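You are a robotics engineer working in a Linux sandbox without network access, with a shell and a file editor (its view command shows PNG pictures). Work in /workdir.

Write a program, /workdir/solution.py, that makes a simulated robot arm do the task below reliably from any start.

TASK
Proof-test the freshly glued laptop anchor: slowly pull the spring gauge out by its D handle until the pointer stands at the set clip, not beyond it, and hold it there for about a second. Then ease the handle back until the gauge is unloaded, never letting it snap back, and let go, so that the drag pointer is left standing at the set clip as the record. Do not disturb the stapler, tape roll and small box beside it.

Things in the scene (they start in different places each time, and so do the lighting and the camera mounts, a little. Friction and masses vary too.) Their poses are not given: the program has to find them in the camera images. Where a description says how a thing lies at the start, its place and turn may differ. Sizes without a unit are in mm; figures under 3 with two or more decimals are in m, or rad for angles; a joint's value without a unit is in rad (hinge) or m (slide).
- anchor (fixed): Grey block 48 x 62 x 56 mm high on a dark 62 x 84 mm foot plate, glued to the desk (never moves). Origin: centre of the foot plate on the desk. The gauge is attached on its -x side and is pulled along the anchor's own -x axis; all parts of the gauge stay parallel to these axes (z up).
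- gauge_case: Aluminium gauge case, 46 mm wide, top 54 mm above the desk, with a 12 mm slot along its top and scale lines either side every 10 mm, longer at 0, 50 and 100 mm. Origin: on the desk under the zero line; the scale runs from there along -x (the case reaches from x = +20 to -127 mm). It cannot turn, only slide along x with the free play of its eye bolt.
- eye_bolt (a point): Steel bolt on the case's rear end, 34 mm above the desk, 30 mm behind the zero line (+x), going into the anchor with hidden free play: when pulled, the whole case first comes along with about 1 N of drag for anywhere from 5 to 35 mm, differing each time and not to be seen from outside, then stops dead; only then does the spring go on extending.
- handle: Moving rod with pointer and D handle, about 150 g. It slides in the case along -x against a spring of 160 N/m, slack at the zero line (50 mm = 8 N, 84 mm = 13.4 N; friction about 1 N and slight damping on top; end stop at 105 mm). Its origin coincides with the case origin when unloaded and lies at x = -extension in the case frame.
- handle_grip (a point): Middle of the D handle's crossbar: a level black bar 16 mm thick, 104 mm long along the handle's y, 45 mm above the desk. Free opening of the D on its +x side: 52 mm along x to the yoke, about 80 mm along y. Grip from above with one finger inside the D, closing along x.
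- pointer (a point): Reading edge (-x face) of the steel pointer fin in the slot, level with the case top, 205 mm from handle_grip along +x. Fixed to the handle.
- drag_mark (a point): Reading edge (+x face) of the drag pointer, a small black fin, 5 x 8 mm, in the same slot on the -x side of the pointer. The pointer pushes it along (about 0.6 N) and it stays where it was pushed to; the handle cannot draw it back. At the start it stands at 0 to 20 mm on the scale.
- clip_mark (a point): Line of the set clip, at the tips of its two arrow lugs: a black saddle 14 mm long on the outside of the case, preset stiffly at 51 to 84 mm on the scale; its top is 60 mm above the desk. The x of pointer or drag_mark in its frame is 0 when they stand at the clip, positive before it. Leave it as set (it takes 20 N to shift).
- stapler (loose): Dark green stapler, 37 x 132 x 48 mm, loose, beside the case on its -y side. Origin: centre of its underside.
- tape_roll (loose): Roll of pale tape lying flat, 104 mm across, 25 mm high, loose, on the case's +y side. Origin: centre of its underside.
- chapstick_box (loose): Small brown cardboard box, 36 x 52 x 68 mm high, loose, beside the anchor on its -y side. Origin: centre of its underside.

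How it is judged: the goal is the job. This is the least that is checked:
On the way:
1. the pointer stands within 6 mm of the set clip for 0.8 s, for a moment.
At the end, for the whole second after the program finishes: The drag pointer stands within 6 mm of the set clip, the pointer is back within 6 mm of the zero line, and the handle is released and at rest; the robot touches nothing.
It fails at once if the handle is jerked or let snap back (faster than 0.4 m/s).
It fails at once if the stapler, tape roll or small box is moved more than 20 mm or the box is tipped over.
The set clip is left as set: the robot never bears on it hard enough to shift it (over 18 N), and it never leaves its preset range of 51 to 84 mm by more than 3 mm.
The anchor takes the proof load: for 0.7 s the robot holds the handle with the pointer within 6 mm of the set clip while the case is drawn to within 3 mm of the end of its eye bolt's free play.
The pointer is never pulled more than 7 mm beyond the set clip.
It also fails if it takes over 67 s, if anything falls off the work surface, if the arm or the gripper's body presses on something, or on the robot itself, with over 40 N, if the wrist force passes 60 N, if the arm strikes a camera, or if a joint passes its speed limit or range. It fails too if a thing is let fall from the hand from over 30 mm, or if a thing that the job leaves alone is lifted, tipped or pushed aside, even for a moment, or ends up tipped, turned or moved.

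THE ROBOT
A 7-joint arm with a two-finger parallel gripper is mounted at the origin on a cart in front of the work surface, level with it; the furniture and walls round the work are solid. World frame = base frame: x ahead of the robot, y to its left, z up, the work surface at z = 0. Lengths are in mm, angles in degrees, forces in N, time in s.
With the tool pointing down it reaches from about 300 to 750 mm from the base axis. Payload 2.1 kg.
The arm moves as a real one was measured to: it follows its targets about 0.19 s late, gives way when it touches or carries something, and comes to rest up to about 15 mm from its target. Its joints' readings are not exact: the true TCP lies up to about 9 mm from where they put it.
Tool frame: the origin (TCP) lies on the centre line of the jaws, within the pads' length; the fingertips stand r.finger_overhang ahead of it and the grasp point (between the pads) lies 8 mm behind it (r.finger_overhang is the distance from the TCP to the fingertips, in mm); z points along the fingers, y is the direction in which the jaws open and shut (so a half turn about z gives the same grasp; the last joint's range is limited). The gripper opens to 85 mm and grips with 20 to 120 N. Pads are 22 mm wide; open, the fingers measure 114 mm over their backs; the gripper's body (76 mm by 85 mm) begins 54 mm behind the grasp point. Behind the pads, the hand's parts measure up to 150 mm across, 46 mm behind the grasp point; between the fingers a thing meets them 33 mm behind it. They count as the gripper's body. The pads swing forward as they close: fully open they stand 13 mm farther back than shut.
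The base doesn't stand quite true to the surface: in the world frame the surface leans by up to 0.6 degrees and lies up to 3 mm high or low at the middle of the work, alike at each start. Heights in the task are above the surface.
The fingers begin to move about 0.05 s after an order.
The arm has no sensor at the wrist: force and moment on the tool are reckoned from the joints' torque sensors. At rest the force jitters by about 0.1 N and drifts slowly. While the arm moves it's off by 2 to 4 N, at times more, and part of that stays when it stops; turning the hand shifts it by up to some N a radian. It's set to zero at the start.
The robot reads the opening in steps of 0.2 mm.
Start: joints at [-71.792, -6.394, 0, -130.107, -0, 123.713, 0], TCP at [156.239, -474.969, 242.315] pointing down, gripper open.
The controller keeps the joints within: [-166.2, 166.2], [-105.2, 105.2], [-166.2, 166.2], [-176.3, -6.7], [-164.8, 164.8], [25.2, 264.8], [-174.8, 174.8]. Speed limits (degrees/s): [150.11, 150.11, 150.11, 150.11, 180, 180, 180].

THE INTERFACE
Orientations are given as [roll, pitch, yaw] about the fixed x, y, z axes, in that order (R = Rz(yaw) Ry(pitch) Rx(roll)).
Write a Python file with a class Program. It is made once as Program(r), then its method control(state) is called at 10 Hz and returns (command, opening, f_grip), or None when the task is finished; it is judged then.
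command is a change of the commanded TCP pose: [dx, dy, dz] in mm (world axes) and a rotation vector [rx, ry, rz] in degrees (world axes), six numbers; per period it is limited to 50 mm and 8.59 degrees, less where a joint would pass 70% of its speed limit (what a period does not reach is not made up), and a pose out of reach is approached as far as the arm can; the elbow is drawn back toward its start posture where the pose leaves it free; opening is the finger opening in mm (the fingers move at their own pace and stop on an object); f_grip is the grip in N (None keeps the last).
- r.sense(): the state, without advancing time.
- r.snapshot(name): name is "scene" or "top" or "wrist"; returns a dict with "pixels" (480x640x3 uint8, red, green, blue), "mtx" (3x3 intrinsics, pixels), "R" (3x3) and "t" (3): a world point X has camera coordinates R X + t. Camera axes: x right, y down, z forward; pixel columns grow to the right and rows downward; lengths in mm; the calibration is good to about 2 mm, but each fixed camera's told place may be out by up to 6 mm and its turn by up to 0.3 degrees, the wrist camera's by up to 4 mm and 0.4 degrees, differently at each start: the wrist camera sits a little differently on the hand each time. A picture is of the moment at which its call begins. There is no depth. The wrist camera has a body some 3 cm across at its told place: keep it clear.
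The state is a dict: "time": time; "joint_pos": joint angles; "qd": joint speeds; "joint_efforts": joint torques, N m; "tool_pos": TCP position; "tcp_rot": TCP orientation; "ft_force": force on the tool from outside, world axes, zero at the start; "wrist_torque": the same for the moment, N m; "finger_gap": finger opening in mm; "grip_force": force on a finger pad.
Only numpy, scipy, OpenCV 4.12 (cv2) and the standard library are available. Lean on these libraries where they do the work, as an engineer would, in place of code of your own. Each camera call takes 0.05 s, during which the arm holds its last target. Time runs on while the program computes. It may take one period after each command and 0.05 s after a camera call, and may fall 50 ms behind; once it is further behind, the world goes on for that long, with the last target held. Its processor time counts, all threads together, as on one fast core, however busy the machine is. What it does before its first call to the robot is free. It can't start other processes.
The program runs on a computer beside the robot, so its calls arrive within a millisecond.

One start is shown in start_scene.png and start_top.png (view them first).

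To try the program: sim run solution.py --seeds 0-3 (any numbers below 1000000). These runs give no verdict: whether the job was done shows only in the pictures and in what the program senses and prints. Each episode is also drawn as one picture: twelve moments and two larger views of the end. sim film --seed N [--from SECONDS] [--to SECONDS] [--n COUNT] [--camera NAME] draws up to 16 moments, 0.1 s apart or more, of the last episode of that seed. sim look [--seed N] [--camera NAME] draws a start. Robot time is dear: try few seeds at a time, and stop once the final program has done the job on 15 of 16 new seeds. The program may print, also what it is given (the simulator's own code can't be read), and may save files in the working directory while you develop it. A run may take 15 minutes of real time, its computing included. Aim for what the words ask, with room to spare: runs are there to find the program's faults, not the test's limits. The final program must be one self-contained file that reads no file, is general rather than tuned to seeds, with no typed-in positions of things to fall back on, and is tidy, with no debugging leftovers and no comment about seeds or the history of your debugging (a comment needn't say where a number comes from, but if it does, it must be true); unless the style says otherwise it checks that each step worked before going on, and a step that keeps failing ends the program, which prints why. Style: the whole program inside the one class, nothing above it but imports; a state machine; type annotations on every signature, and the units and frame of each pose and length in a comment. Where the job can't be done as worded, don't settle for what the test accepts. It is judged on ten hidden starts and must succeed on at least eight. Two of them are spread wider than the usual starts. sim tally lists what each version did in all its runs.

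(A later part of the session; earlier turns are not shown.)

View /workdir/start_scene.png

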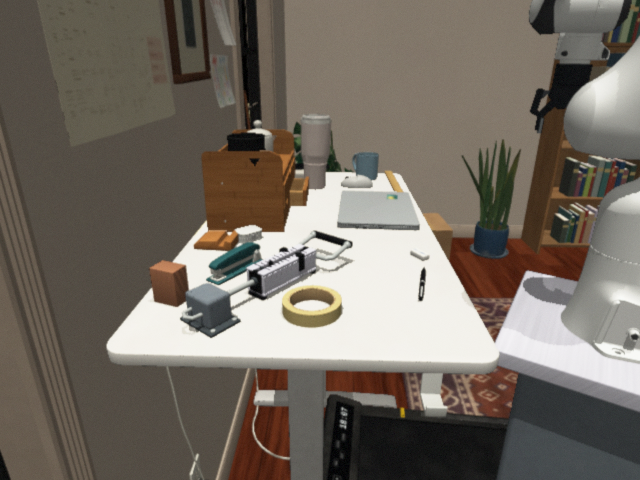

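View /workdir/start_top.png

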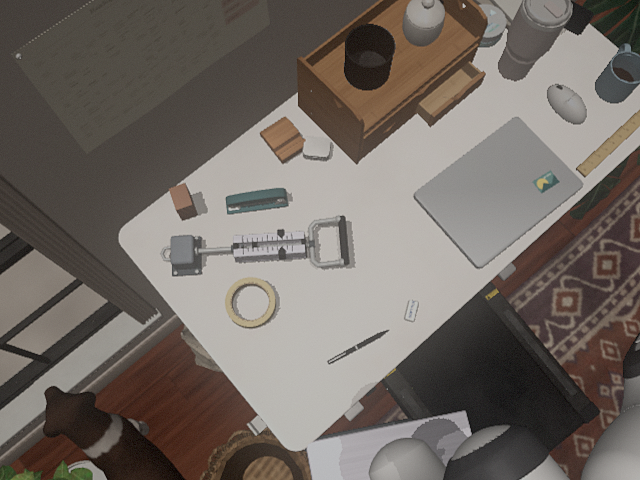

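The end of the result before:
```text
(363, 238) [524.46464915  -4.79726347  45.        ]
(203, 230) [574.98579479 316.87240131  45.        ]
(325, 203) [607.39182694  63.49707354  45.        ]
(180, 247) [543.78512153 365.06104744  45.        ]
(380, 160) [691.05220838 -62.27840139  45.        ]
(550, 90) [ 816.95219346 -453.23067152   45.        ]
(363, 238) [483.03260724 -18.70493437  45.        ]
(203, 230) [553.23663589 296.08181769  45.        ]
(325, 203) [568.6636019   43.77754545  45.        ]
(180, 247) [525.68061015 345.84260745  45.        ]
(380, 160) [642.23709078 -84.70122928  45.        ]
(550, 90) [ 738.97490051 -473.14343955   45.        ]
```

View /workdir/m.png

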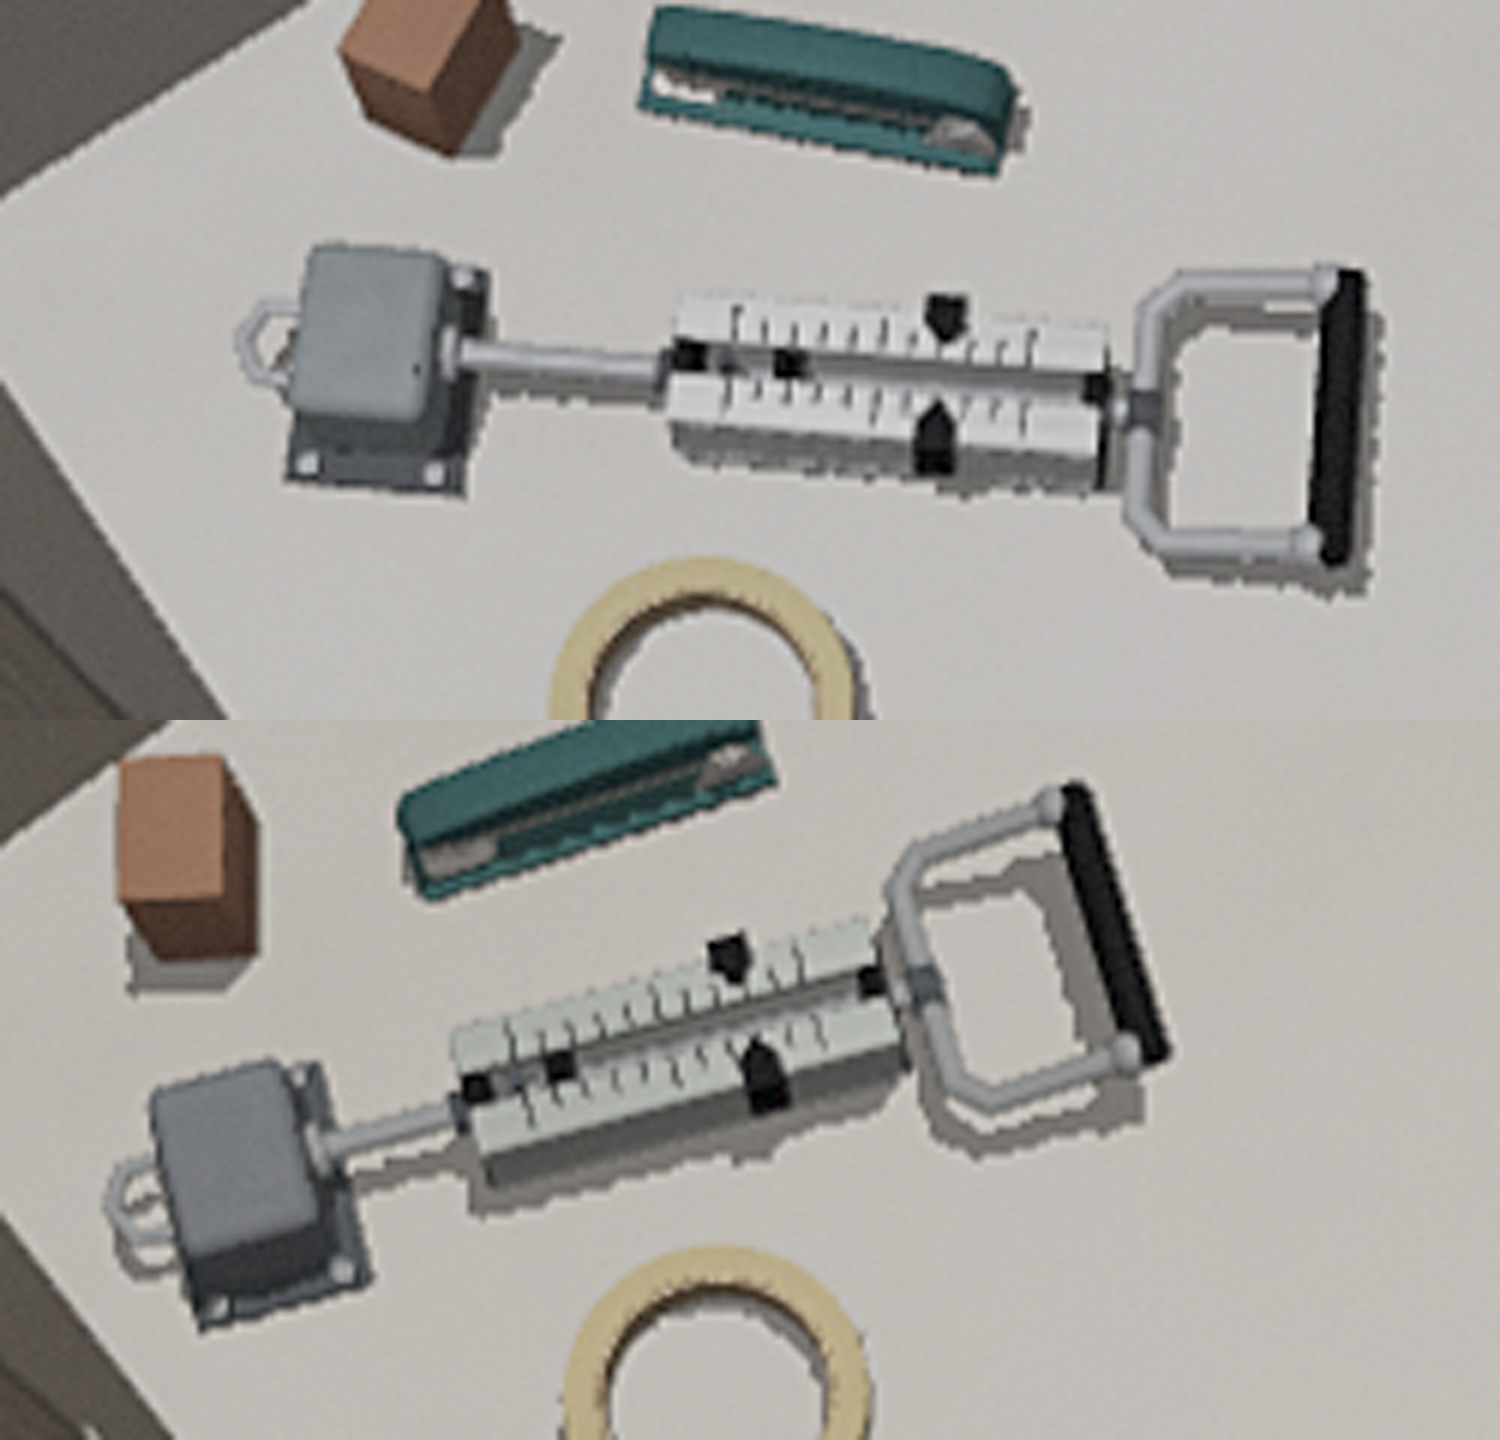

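```bash
cd /workdir; cat > probe1.py <<'E'
import numpy as np, pickle, time, cv2
from scipy.spatial.transform import Rotation as Rot
def rect(c,o,ax,xs,ys,z):
    ay=np.array([-ax[1],ax[0]])
    X,Y=np.meshgrid(xs,ys)
    P=np.stack([o[0]+X*ax[0]+Y*ay[0],o[1]+X*ax[1]+Y*ay[1],np.full_like(X,z,dtype=float)],-1)
    q=(P@np.array(c['R']).T+c['t'])@np.array(c['mtx']).T
    return cv2.remap(c['pixels'],(q[...,0]/q[...,2]).astype('f4'),(q[...,1]/q[...,2]).astype('f4'),cv2.INTER_LINEAR)
def find(c):
    xs=np.arange(250,850.);ys=np.arange(-400,500.)
    g=rect(c,(0,0),(1,0),xs,ys,47).max(2)
    m=(g<70).astype('u1')
    cs,_=cv2.findContours(m,cv2.RETR_LIST,cv2.CHAIN_APPROX_NONE)
    for k in cs:
        (x,y),(w,h),a=cv2.minAreaRect(k)
        if w>h:w,h,a=h,w,a+90
        if 11<w<24 and 92<h<115:
            o=np.array([x+250,y-400]);ax=np.array([np.cos(np.radians(a)),np.sin(np.radians(a))])
            if ax[1]<0:ax=-ax
            print('bar',o,ax,w,h);r=(o,ax)
    return r
class Program:
    def __init__(s,r):
        s.r=r;s.g=s.run();s.log=[];s.pics=[]
    def control(s,st):
        s.st=st
        s.log.append((st,getattr(s,'cmd',np.zeros(3)).copy()))
        try:return next(s.g)
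        except StopIteration:
            pickle.dump((s.log,s.pics),open(f'data/p1_{time.time():.3f}.pkl','wb'));return None
    def snap(s,tag,names=("scene","top","wrist")):
        s.pics.append((tag,s.st,{n:s.r.snapshot(n) for n in names}))
    def go(s,p,yaw,v,op,wait=8,fix=0):
        p=np.array(p,float);p0=s.cmd.copy();y0=s.yaw
        n=int(max(np.linalg.norm(p-p0)/v*15,abs(yaw-y0)/4,2))
        for i in range(1,n+1):
            u=i/n;u=u*u*(3-2*u)
            q=p0+(p-p0)*u;y=y0+(yaw-y0)*u
            d=q-s.cmd;dy=y-s.yaw;s.cmd=q;s.yaw=y
            yield [*d,0,0,dy],op,40
        for i in range(wait):yield [0]*6,op,40
        for i in range(fix):
            d=0.25*(p-s.st['tool_pos']);s.cmd=s.cmd+d
            yield [*d,0,0,0],op,40
        print(round(s.st['time'],1),'err',s.st['tool_pos']-p,'cmd',s.cmd-p,s.st['tcp_rot'],yaw,s.st['ft_force'],s.st['finger_gap'])
    def run(s):
        np.set_printoptions(precision=2,suppress=True)
        s.cmd=np.array(s.st['tool_pos']);s.yaw=s.st['tcp_rot'][2]
        s.snap('start')
        o,ax=find(s.pics[0][2]['top']);yaw=np.degrees(np.arctan2(ax[1],ax[0]))-90
        yield from s.go([400,-280,300],-35,300,85,0)
        yield from s.go([*(o+ax*115),200],yaw,300,85);s.snap('survey')
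        yield from s.go([*(o+ax*150),130],yaw,150,85);s.snap('close')
        yield from s.go([*o,110],yaw,150,52,fix=15);s.snap('hover')
        b=s.cmd-[*o,110]
        yield from s.go(np.array([*o,38])+b,yaw,80,52);s.snap('down')
        for i in range(10):yield [0]*6,0,40
        s.snap('grip');c0=s.cmd.copy()
        for i in range(40):
            d=np.array([*(-ax*1.5),0]);s.cmd=s.cmd+d
            if i%4==0:s.snap('pull',('top',))
            yield [*d,0,0,0],0,40
        for i in range(15):yield [0]*6,0,40
        s.snap('held')
        yield from s.go(c0,yaw,30,0);s.snap('back')
        for i in range(10):yield [0]*6,52,40
        yield from s.go(c0+[0,0,100],yaw,100,52);s.snap('up')
E
sim run probe1.py --seeds 0-1; ls data
```

```text
seed 0: ran (28.55 s)
  peaks (forces smoothed over 0.04 s; joint_speed as a share of its limit): {'wrist_N': 5.95, 'joint_speed': 0.15}
  printed:
    bar [521.77  -3.05] [0.18 0.98] 15.712302207946777 105.10414123535156
    1.6 err [-11.76  -9.14  -5.94] cmd [0. 0. 0.] [178.93  -1.01 -37.56] -35 [-1.34  0.99 -1.51] 85.077
    4.5 err [-5.97 -1.58 -1.94] cmd [ 0. -0.  0.] [-179.93    0.79  -10.49] -10.561012268066406 [-4.87 -0.83 -0.54] 85.077
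    6.2 err [-4.45 -2.07 -3.94] cmd [0. 0. 0.] [179.86   0.99 -10.27] -10.561012268066406 [-4.5  -0.69 -0.78] 85.077
    10.2 err [-0.99  0.04  0.45] cmd [-3.57  3.2   5.37] [179.22   0.63 -10.89] -10.561012268066406 [-4.25 -2.    0.28] 51.956999999999994
    12.4 err [-3.57 -1.48 -0.17] cmd [0. 0. 0.] [179.52   0.79 -10.82] -10.561012268066406 [-3.84 -1.27 -0.1 ] 51.956999999999994
    23.6 err [-4.12 -5.3  -1.28] cmd [0. 0. 0.] [-179.96    0.65  -10.39] -10.561012268066406 [-4.8  -3.32  0.87] 14.49
    27.1 err [ 2.94 -2.72 -6.6 ] cmd [0. 0. 0.] [-179.87   -0.63  -10.06] -10.561012268066406 [-5.34 -2.23 -1.2 ] 51.956999999999994
seed 1: ran (28.55 s)
  peaks (forces smoothed over 0.04 s; joint_speed as a share of its limit): {'wrist_N': 3.7, 'joint_speed': 0.16}
  printed:
    bar [566.99  46.11] [-0.11  0.99] 14.576960563659668 102.92218017578125
    1.6 err [-11.76  -9.14  -5.94] cmd [0. 0. 0.] [178.93  -1.01 -37.56] -35 [1.35 2.3  0.2 ] 85.077
    4.8 err [-4.73 -2.41 -2.53] cmd [0. 0. 0.] [-179.98    0.55    6.29] 6.340191841125488 [ 0.18  4.64 -0.43] 85.077
    6.4 err [-3.17 -2.24 -5.  ] cmd [0. 0. 0.] [-179.98    1.04    6.65] 6.340191841125488 [-0.59  4.88  0.3 ] 85.077
    10.3 err [-0.56  0.54  0.34] cmd [-4.61  2.2   6.  ] [179.46   0.79   5.97] 6.340191841125488 [ 1.69  3.66 -0.02] 51.956999999999994
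    12.6 err [-3.34 -1.85 -0.23] cmd [0. 0. 0.] [179.67   0.86   5.95] 6.340191841125488 [1.54 3.5  0.93] 51.956999999999994
    23.8 err [-1.17 -6.78 -0.17] cmd [0. 0. 0.] [179.88   0.66   6.73] 6.340191841125488 [-0.1   3.55  2.19] 14.49
    27.1 err [ 3.59 -3.92 -6.49] cmd [0. 0. 0.] [179.7   -0.7    6.93] 6.340191841125488 [ 1.45  3.53 -0.89] 51.956999999999994
seed 0 drawn, picture: /workdir/pics/film_4_0.png
seed 1 drawn, picture: /workdir/pics/film_4_1.png
2 run
p0_1799222149.799.pkl
p0_1799222149.906.pkl
p1_1799222260.025.pkl
p1_1799222260.741.pkl
```

```bash
cd /workdir; cat > v1.py <<'E'
import pickle,glob,cv2,numpy as np
np.set_printoptions(precision=2,suppress=True,linewidth=200)
rows=[]
for k,f in enumerate(sorted(glob.glob('data/p1_*'))):
    log,pics=pickle.load(open(f,'rb'))
    P={t:d for t,s,d in pics}
    rows.append(np.hstack([P[t]['wrist']['pixels'] for t in('survey','close','hover')]))
    rows.append(np.hstack([P['grip']['wrist']['pixels'],P['held']['top']['pixels'],P['held']['scene']['pixels']]))
    if k==0:
        for st,c in log[115:240:2]:print(round(st['time'],2),c,st['tool_pos'],st['tcp_rot'],st['ft_force'],round(st['finger_gap'],1),round(st['grip_force']))
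cv2.imwrite('m.png',np.vstack(rows)[:,:,::-1])
E
python3 v1.py
```

View /workdir/m.png

```text
12.1 [518.2    0.15  43.37] [514.61  -1.3   43.19] [179.53   0.8  -10.82] [-3.69 -1.43 -0.17] 52.0 0
12.3 [518.2    0.15  43.37] [514.62  -1.31  43.2 ] [179.52   0.79 -10.82] [-3.78 -1.26 -0.23] 52.0 0
12.65 [518.2    0.15  43.37] [514.63  -1.34  43.2 ] [179.51   0.79 -10.82] [-3.68 -1.22 -0.25] 46.2 0
12.85 [518.2    0.15  43.37] [514.63  -2.07  43.17] [179.5    0.78 -10.9 ] [-3.52 -2.84 -0.26] 16.1 1
13.05 [518.2    0.15  43.37] [514.64  -1.77  43.17] [179.5    0.78 -10.77] [-4.32 -2.64  0.57] 14.5 45
13.25 [518.2    0.15  43.37] [514.64  -1.76  43.18] [179.49   0.78 -10.76] [-4.17 -2.15  0.55] 14.5 45
13.45 [518.2    0.15  43.37] [514.64  -1.76  43.17] [179.49   0.78 -10.76] [-4.32 -2.16  0.57] 14.5 45
13.85 [517.92  -1.32  43.37] [514.64  -1.77  43.17] [179.49   0.78 -10.76] [-4.23 -1.95  0.58] 14.5 45
14.05 [517.37  -4.27  43.37] [514.64  -2.28  43.17] [179.48   0.78 -10.73] [-4.46 -0.75  0.44] 14.5 45
14.3 [516.82  -7.22  43.37] [514.61  -4.5   43.16] [179.46   0.78 -10.67] [-5.56 -0.28  0.37] 14.5 45
14.5 [516.27 -10.17  43.37] [514.6   -5.87  43.15] [179.46   0.78 -10.63] [-5.48 -0.11  0.39] 14.5 45
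14.75 [515.72 -13.12  43.37] [514.36  -8.03  43.03] [179.46   0.81 -10.59] [-5.7   0.12 -0.6 ] 14.5 45
14.95 [515.17 -16.07  43.37] [514.08  -9.78  42.87] [179.44   0.83 -10.57] [-5.29  0.37 -0.21] 14.5 45
15.2 [514.62 -19.02  43.37] [513.63 -12.65  42.64] [179.4    0.87 -10.56] [-6.15 -0.12  1.08] 14.5 45
15.4 [514.07 -21.96  43.37] [513.28 -14.86  42.47] [179.4    0.9  -10.55] [-6.1  -0.05  0.19] 14.5 45
15.65 [513.52 -24.91  43.37] [512.7  -18.48  42.19] [179.4    0.95 -10.54] [-4.82  0.15  0.01] 14.5 45
15.85 [512.97 -27.86  43.37] [512.32 -20.81  42.01] [179.4    0.98 -10.53] [-5.96  0.91  0.5 ] 14.5 45
16.1 [512.42 -30.81  43.37] [511.87 -23.4   41.81] [179.43   1.02 -10.52] [-5.71  2.01  0.52] 14.5 45
16.3 [511.87 -33.76  43.37] [511.6  -25.04  41.7 ] [179.46   1.05 -10.5 ] [-5.95  1.77  0.83] 14.5 45
16.55 [511.32 -36.71  43.37] [511.18 -27.72  41.52] [179.5    1.08 -10.49] [-5.18  2.45  0.57] 14.5 45
16.75 [510.77 -39.66  43.37] [510.91 -29.41  41.37] [179.53   1.09 -10.47] [-5.95  2.93  0.26] 14.5 45
17.0 [510.22 -42.61  43.37] [510.65 -31.13  41.21] [179.6    1.09 -10.45] [-5.11  2.35  0.31] 14.5 45
17.2 [509.67 -45.56  43.37] [510.39 -32.82  41.08] [179.63   1.1  -10.43] [-5.4   3.29  0.58] 14.5 45
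17.45 [509.12 -48.51  43.37] [509.94 -35.6   40.89] [179.67   1.11 -10.42] [-5.82  2.11  0.39] 14.5 45
17.65 [508.57 -51.46  43.37] [509.67 -37.31  40.77] [179.7    1.12 -10.41] [-6.24  2.51 -1.01] 14.5 45
17.9 [508.02 -54.41  43.37] [509.24 -39.97  40.59] [179.74   1.13 -10.4 ] [-5.86  4.75 -0.23] 14.5 45
18.1 [507.47 -57.36  43.37] [508.95 -41.73  40.48] [179.77   1.14 -10.38] [-5.04  4.84  1.23] 14.5 45
18.3 [507.2  -58.83  43.37] [508.6  -43.9   40.35] [179.8    1.15 -10.37] [-4.69  4.46  0.64] 14.5 45
18.5 [507.2  -58.83  43.37] [508.39 -45.07  40.28] [179.8    1.16 -10.37] [-5.02  4.05  1.17] 14.5 45
18.7 [507.2  -58.83  43.37] [508.4  -45.07  40.29] [179.81   1.16 -10.37] [-5.    4.02  1.15] 14.5 45
18.9 [507.2  -58.83  43.37] [508.39 -45.07  40.28] [179.81   1.16 -10.37] [-5.02  4.07  1.09] 14.5 45
19.1 [507.2  -58.83  43.37] [508.4  -45.08  40.28] [179.81   1.16 -10.37] [-4.95  4.13  1.12] 14.5 45
19.3 [507.2  -58.83  43.37] [508.39 -45.08  40.28] [179.81   1.16 -10.37] [-5.04  4.19  1.08] 14.5 45
19.5 [507.2  -58.83  43.37] [508.37 -45.13  40.28] [179.81   1.16 -10.38] [-5.02  4.22  1.05] 14.5 45
19.7 [507.2  -58.83  43.37] [508.36 -45.18  40.27] [179.81   1.16 -10.38] [-4.9   4.36  1.2 ] 14.5 45
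20.05 [507.34 -58.08  43.37] [508.36 -45.23  40.27] [179.81   1.16 -10.38] [-4.96  4.4   1.29] 14.5 45
20.25 [507.73 -55.96  43.37] [508.35 -45.23  40.27] [179.8    1.16 -10.38] [-4.91  4.44  1.32] 14.5 45
20.45 [508.34 -52.7   43.37] [508.36 -45.18  40.27] [179.81   1.16 -10.37] [-4.84  3.71  1.32] 14.5 45
20.65 [509.13 -48.48  43.37] [508.46 -44.37  40.28] [179.83   1.16 -10.3 ] [-4.32  3.16  0.79] 14.5 45
20.85 [510.05 -43.54  43.37] [508.93 -41.87  40.36] [179.91   1.11 -10.05] [-5.11  2.42  1.59] 14.5 45
21.05 [511.07 -38.07  43.37] [509.4  -38.89  40.43] [179.98   1.07  -9.98] [-5.73  1.82  0.81] 14.5 45
21.25 [512.15 -32.28  43.37] [509.92 -34.6   40.5 ] [-179.99    1.03  -10.04] [-5.28  1.19  2.  ] 14.5 45
21.45 [513.25 -26.39  43.37] [510.46 -29.94  40.57] [-179.98    0.98  -10.1 ] [-5.37  1.69  0.9 ] 14.5 45
21.65 [514.33 -20.61  43.37] [510.96 -25.48  40.65] [-179.97    0.92  -10.16] [-4.83  0.05  0.39] 14.5 45
21.85 [515.35 -15.14  43.37] [511.46 -21.15  40.77] [-179.97    0.87  -10.22] [-4.34 -0.46  1.57] 14.5 45
22.05 [516.27 -10.19  43.37] [512.16 -17.11  41.09] [-179.97    0.81  -10.29] [-5.55 -1.17  1.75] 14.5 45
22.25 [517.05  -5.98  43.37] [512.7  -13.6   41.35] [-179.97    0.77  -10.34] [-5.73 -2.42  0.81] 14.5 45
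22.45 [517.66  -2.71  43.37] [513.09 -11.26  41.55] [-179.97    0.74  -10.39] [-4.94 -2.26  1.25] 14.5 45
22.65 [518.06  -0.6   43.37] [513.57  -8.27  41.8 ] [-179.97    0.7   -10.4 ] [-5.04 -3.17  0.41] 14.5 45
22.85 [518.2    0.15  43.37] [513.93  -6.    42.  ] [-179.96    0.66  -10.4 ] [-4.75 -2.24  0.61] 14.5 45
23.05 [518.2    0.15  43.37] [514.05  -5.24  42.07] [-179.96    0.65  -10.4 ] [-4.8  -2.96  0.96] 14.5 45
23.25 [518.2    0.15  43.37] [514.06  -5.23  42.08] [-179.96    0.65  -10.4 ] [-4.73 -2.98  0.87] 14.5 45
23.45 [518.2    0.15  43.37] [514.06  -5.22  42.08] [-179.96    0.65  -10.4 ] [-4.78 -2.98  0.88] 14.5 45
23.65 [518.2    0.15  43.37] [514.08  -5.14  42.08] [-179.96    0.65  -10.39] [-4.8  -3.32  0.87] 14.5 45
24.0 [518.2    0.15  43.37] [514.1   -4.01  42.09] [-179.96    0.65  -10.27] [-4.92 -2.08 -0.93] 35.2 0
24.2 [518.2    0.15  43.37] [514.11  -2.7   42.09] [-179.96    0.65  -10.15] [-3.98 -2.24 -0.91] 52.0 0
24.4 [518.2    0.15  43.37] [514.11  -2.64  42.09] [-179.96    0.65  -10.14] [-3.8  -2.45 -0.77] 52.0 0
24.6 [518.2    0.15  43.37] [514.11  -2.65  42.1 ] [-179.96    0.65  -10.14] [-3.89 -2.25 -0.76] 52.0 0
24.8 [518.2    0.15  43.37] [514.11  -2.65  42.09] [-179.96    0.65  -10.14] [-4.07 -2.11 -0.69] 52.0 0
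25.0 [518.2    0.15  48.23] [514.12  -2.64  42.1 ] [-179.96    0.65  -10.14] [-4.15 -2.28 -0.72] 52.0 0
25.2 [518.2    0.15  60.91] [516.01  -2.58  43.47] [-179.93    0.44  -10.13] [-5.41 -1.31 -1.73] 52.0 0
25.4 [518.2    0.15  78.57] [520.41  -2.56  52.12] [-179.81   -0.29  -10.12] [-3.82 -1.88 -1.05] 52.0 0
25.6 [518.2    0.15  98.36] [522.03  -2.59  69.74] [-179.81   -0.47  -10.11] [-4.07 -1.45 -1.22] 52.0 0
```

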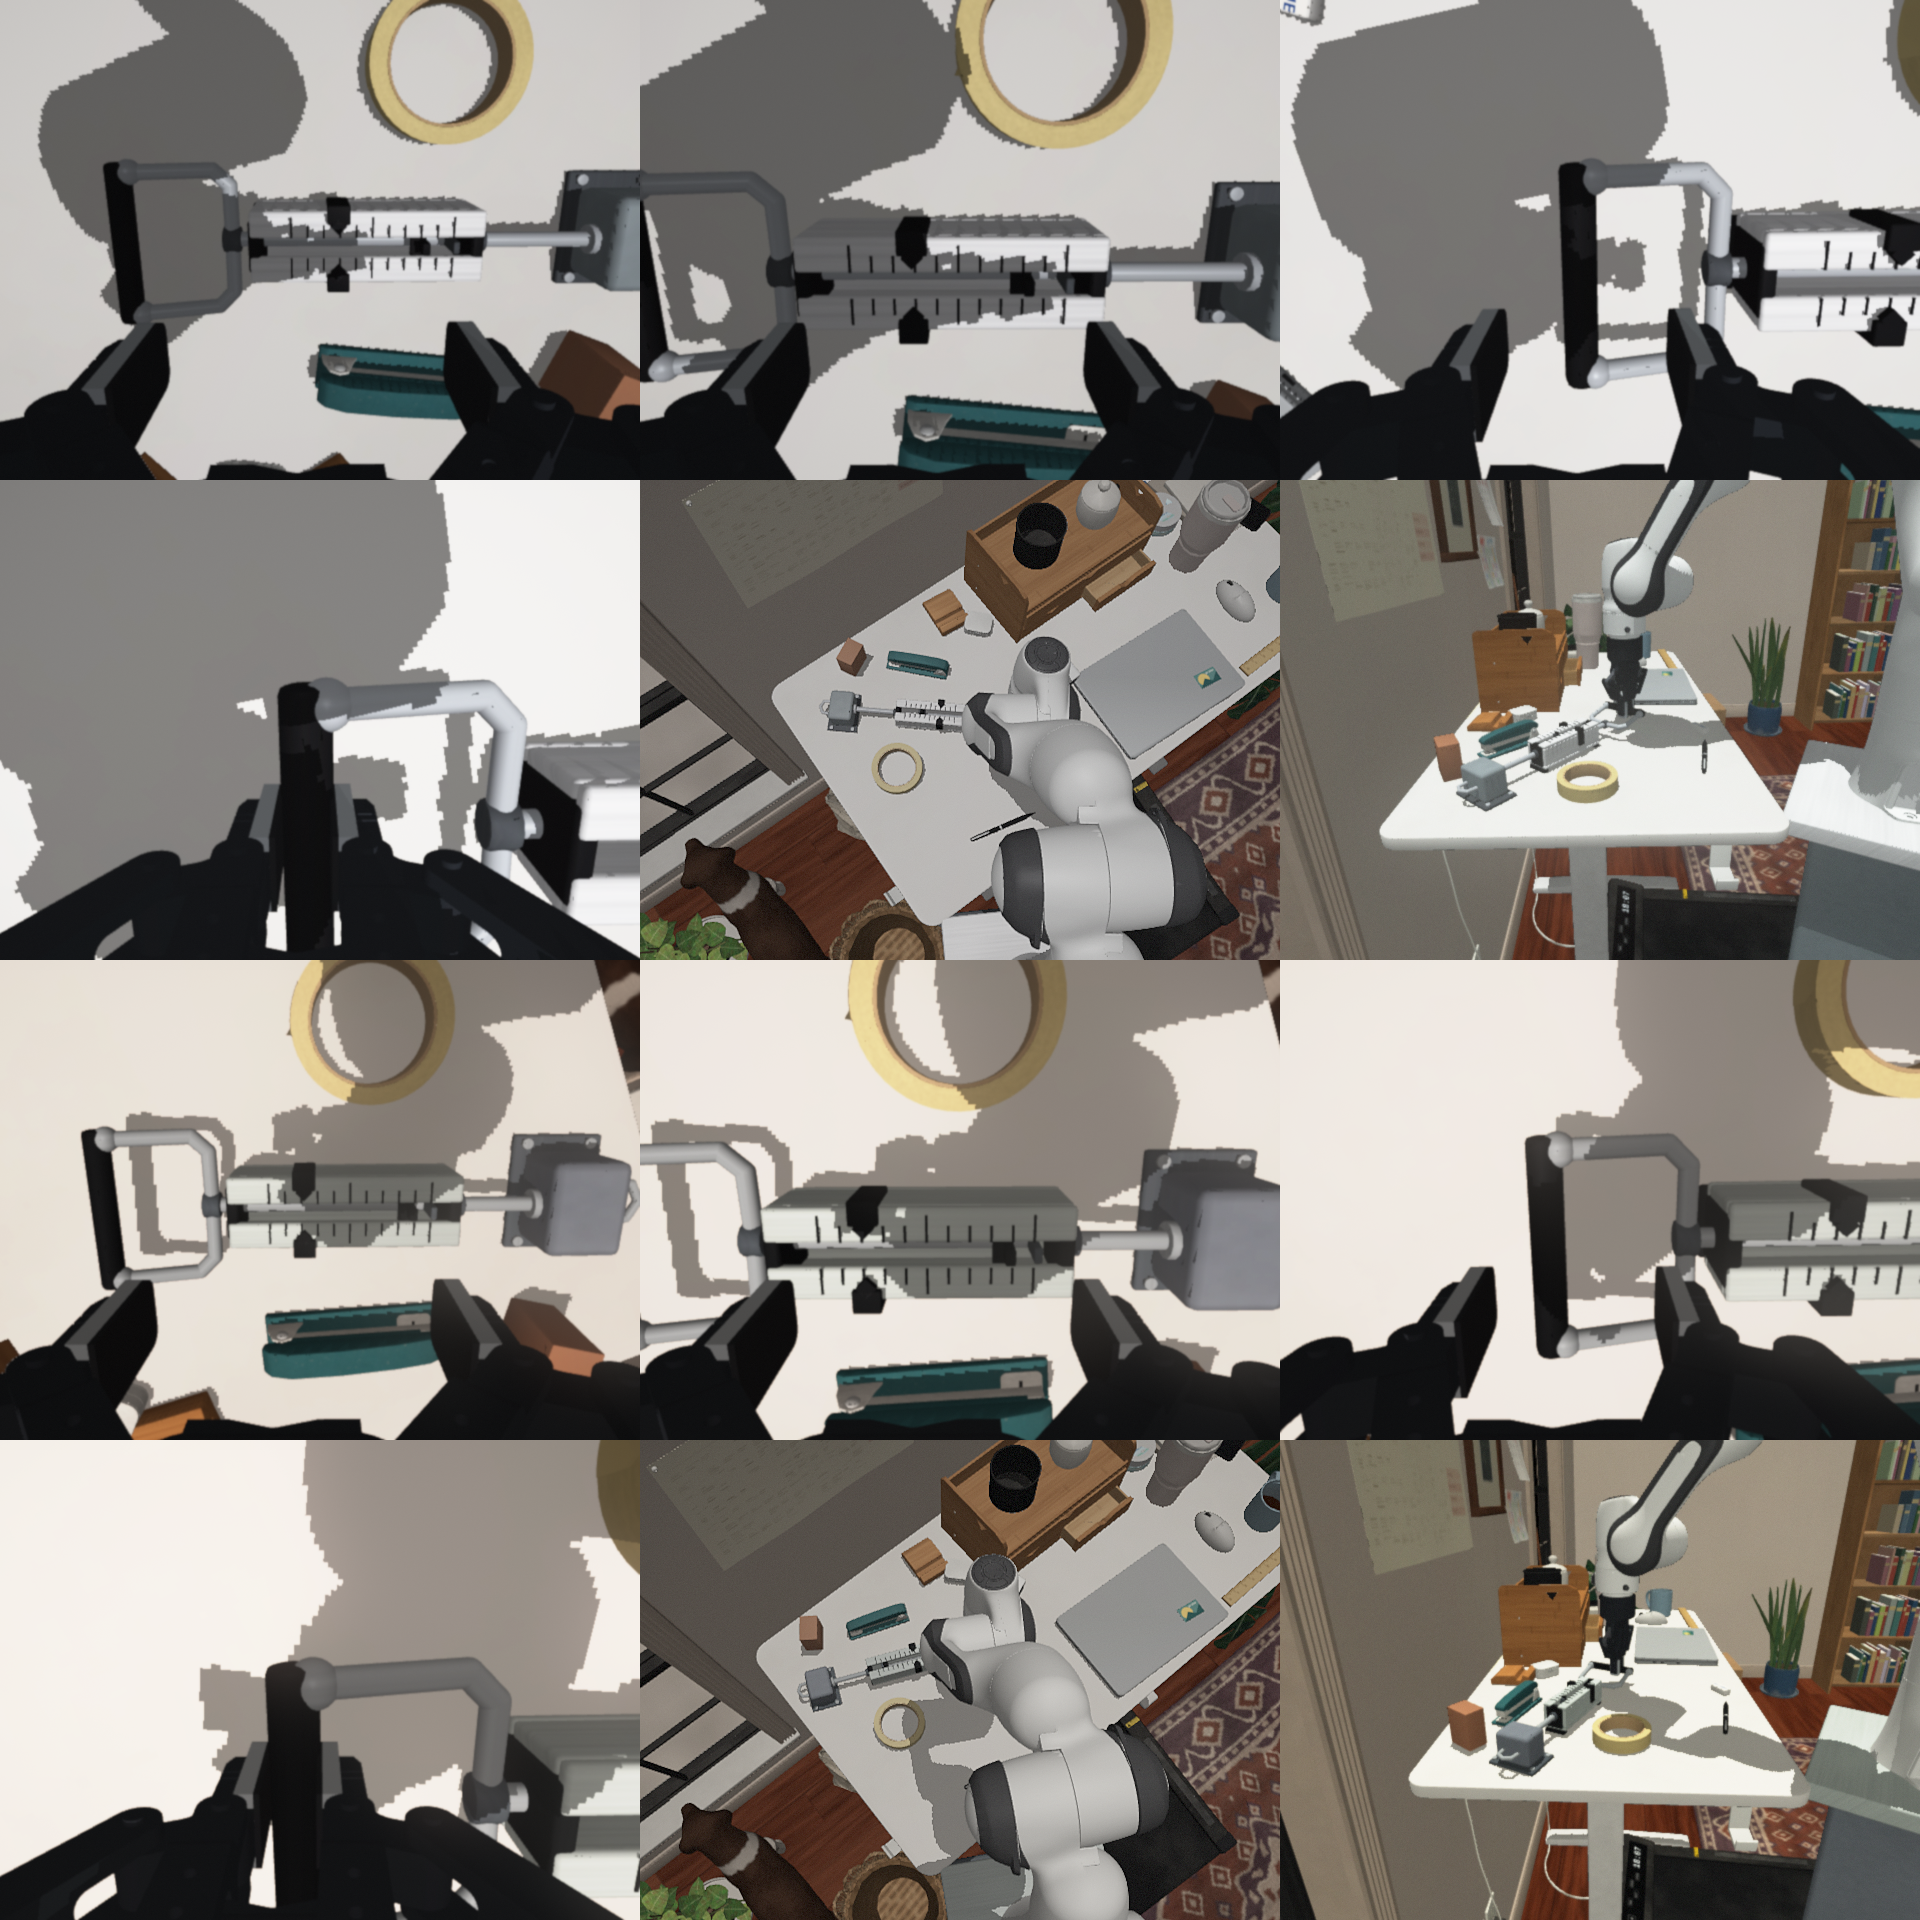

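```bash
cd /workdir; cat > v2.py <<'E'
import pickle,glob,cv2,numpy as np
from probe1 import rect,find
cols=[]
for k,f in enumerate(sorted(glob.glob('data/p1_*'))):
    log,pics=pickle.load(open(f,'rb'))
    o,ax=find(pics[0][2]['top']);rows=[]
    xs=np.arange(40,260,.25);ys=np.arange(-32,32,.25)
    for i,(t,s,d) in enumerate(pics):
        if t in('survey','close'):rows.append(rect(d['wrist'],o,ax,xs,ys,54))
        if t in('start','grip','held','back') or (t=='pull' and i%5==0):rows.append(rect(d['top'],o,ax,xs,ys,54))
    cols.append(np.vstack(rows))
cv2.imwrite('m.png',np.hstack(cols)[:,:,::-1])
E
python3 v2.py
```

View /workdir/m.png

```text
bar [521.77029419  -3.05038452] [0.18328246 0.98306029] 15.712302207946777 105.10414123535156
bar [566.98779297  46.10974121] [-0.11043153  0.99388373] 14.576960563659668 102.92218017578125
```

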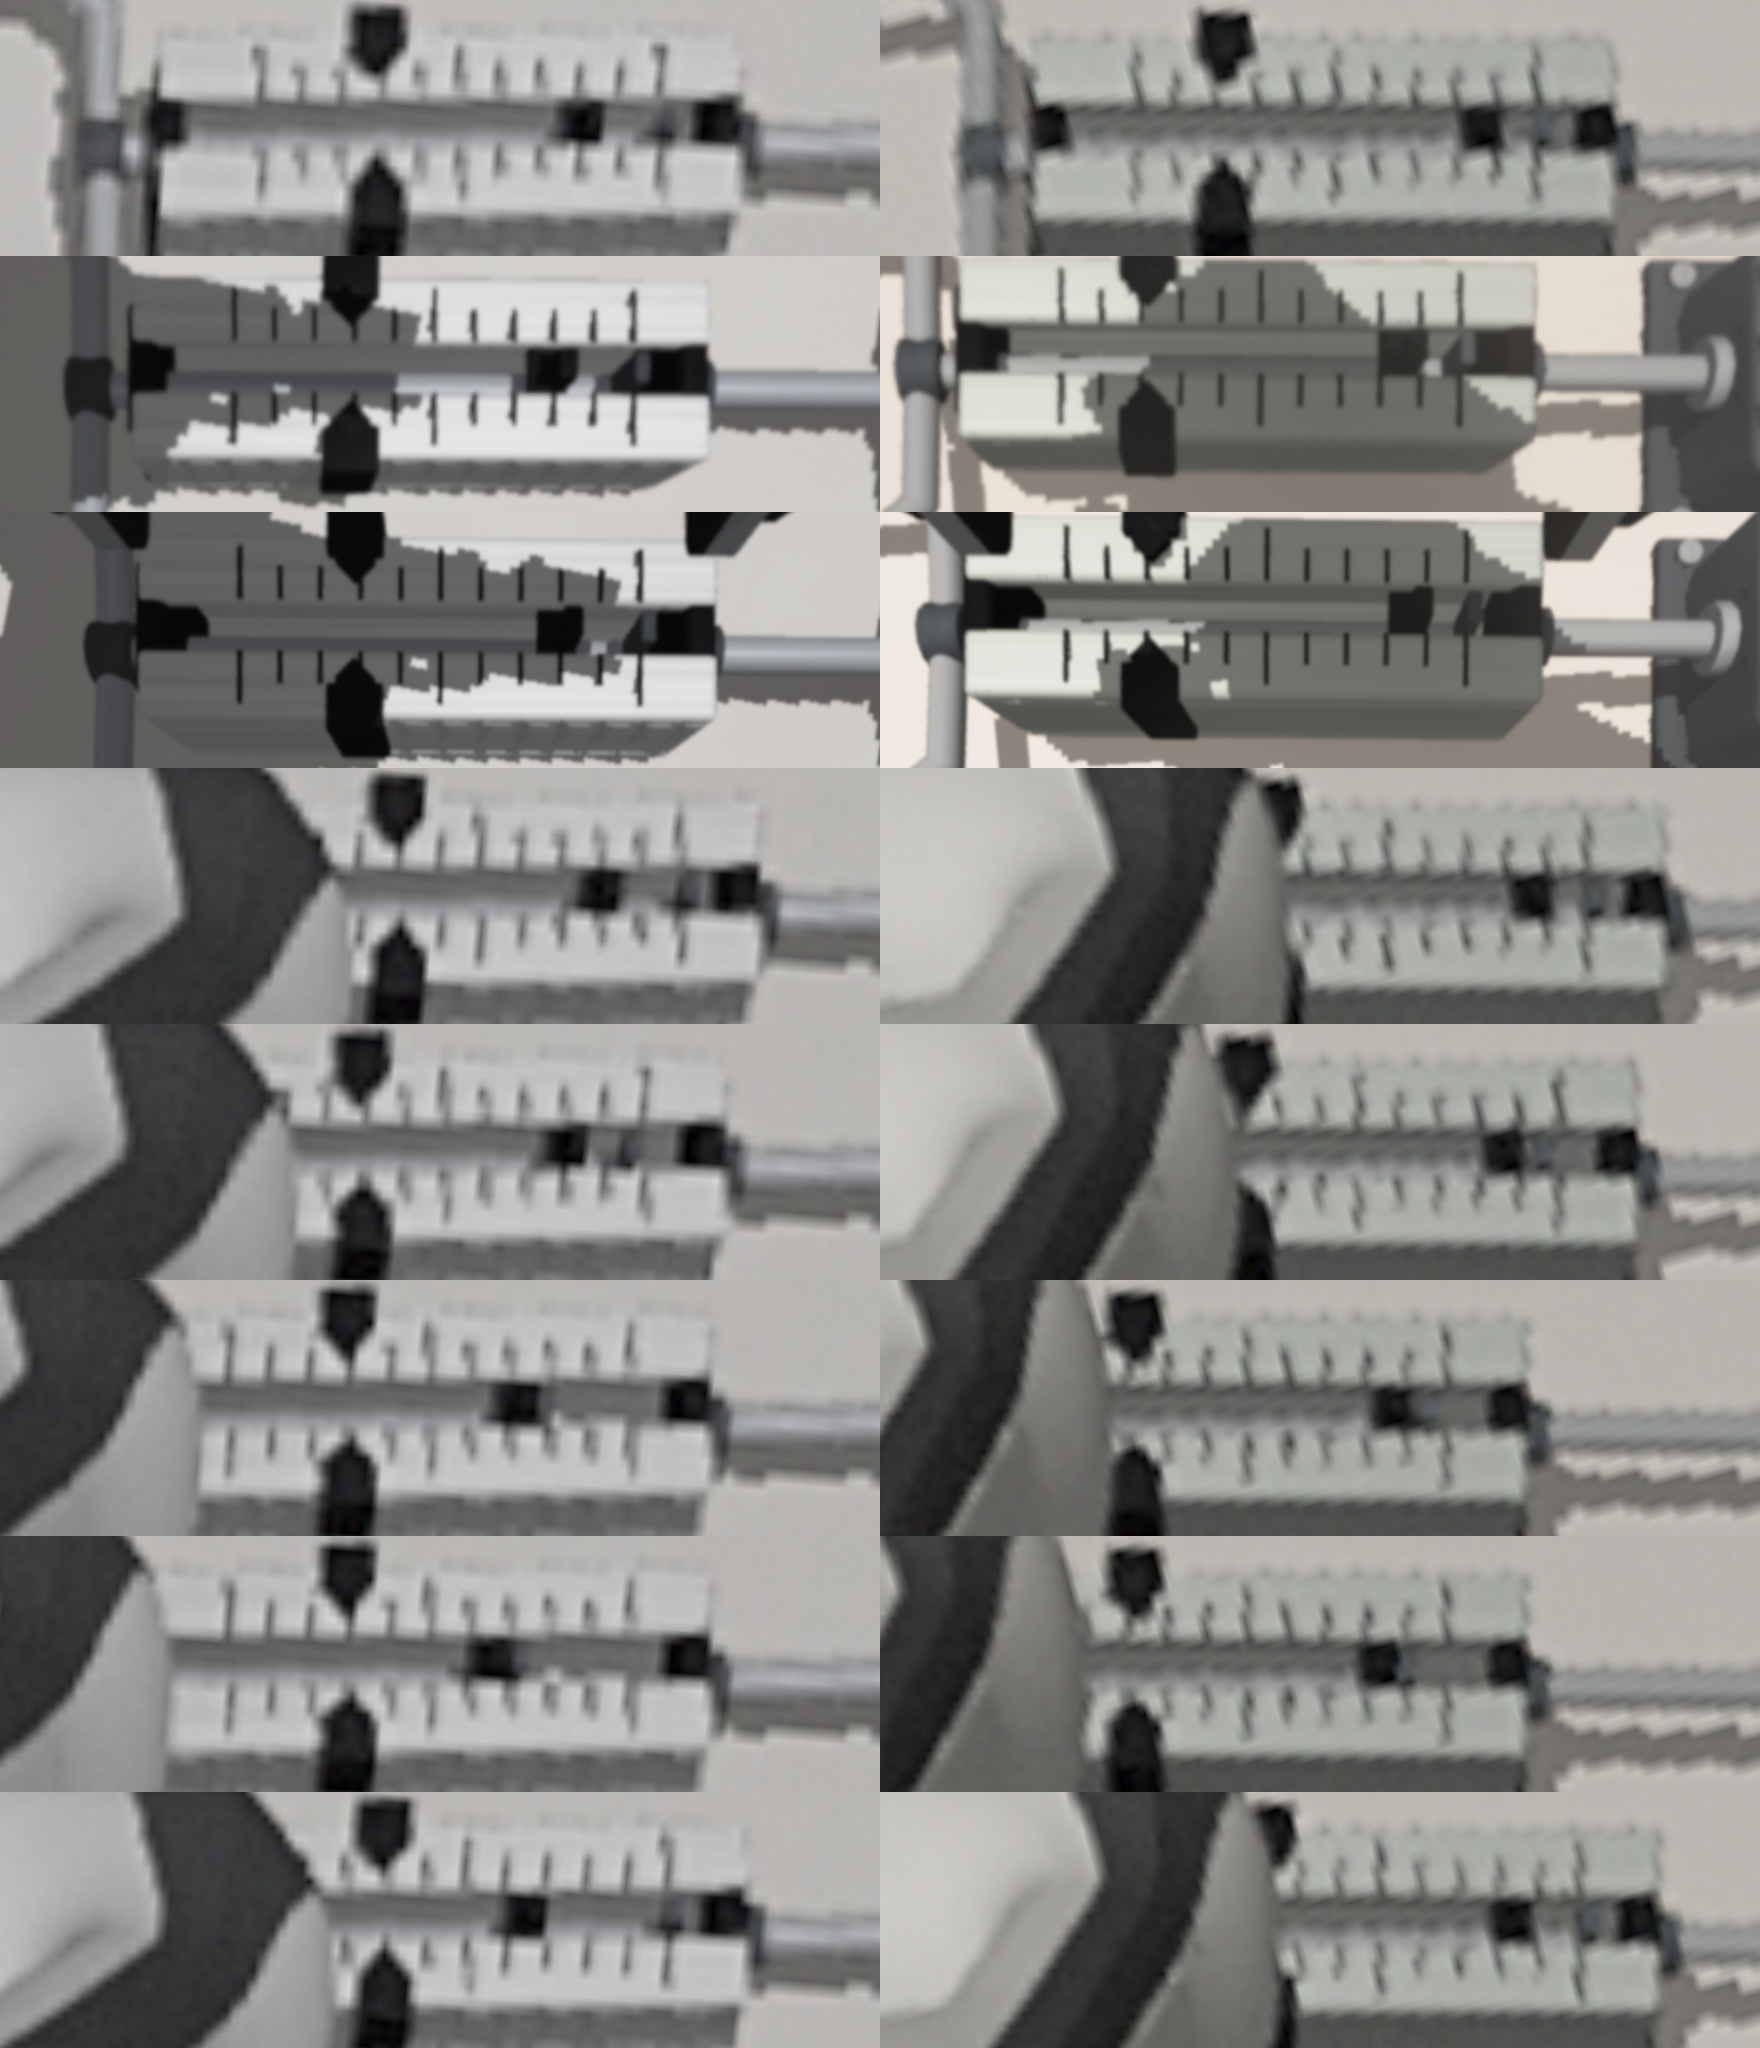

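```bash
cd /workdir; cat > v3.py <<'E'
import pickle,glob,cv2,numpy as np
rows=[]
for k,f in enumerate(sorted(glob.glob('data/p1_*'))):
    log,pics=pickle.load(open(f,'rb'))
    P={t:d for t,s,d in pics}
    r=[]
    for t,(u,v) in (('close',(345,245)),('survey',(375,215))):
        im=P[t]['wrist']['pixels'][v:v+80,u:u+130]
        im=(255*(im/255.)**.5).astype('u1')
        r.append(cv2.resize(im,None,fx=7,fy=7,interpolation=cv2.INTER_CUBIC))
    rows.append(np.hstack(r))
    r=[]
    for t in('start','held'):
        im=P[t]['scene']['pixels'][230:310,220:350]
        r.append(cv2.resize(im,None,fx=7,fy=7,interpolation=cv2.INTER_CUBIC))
    rows.append(np.hstack(r))
cv2.imwrite('m.png',np.vstack(rows)[:,:,::-1])
E
python3 v3.py
```

View /workdir/m.png

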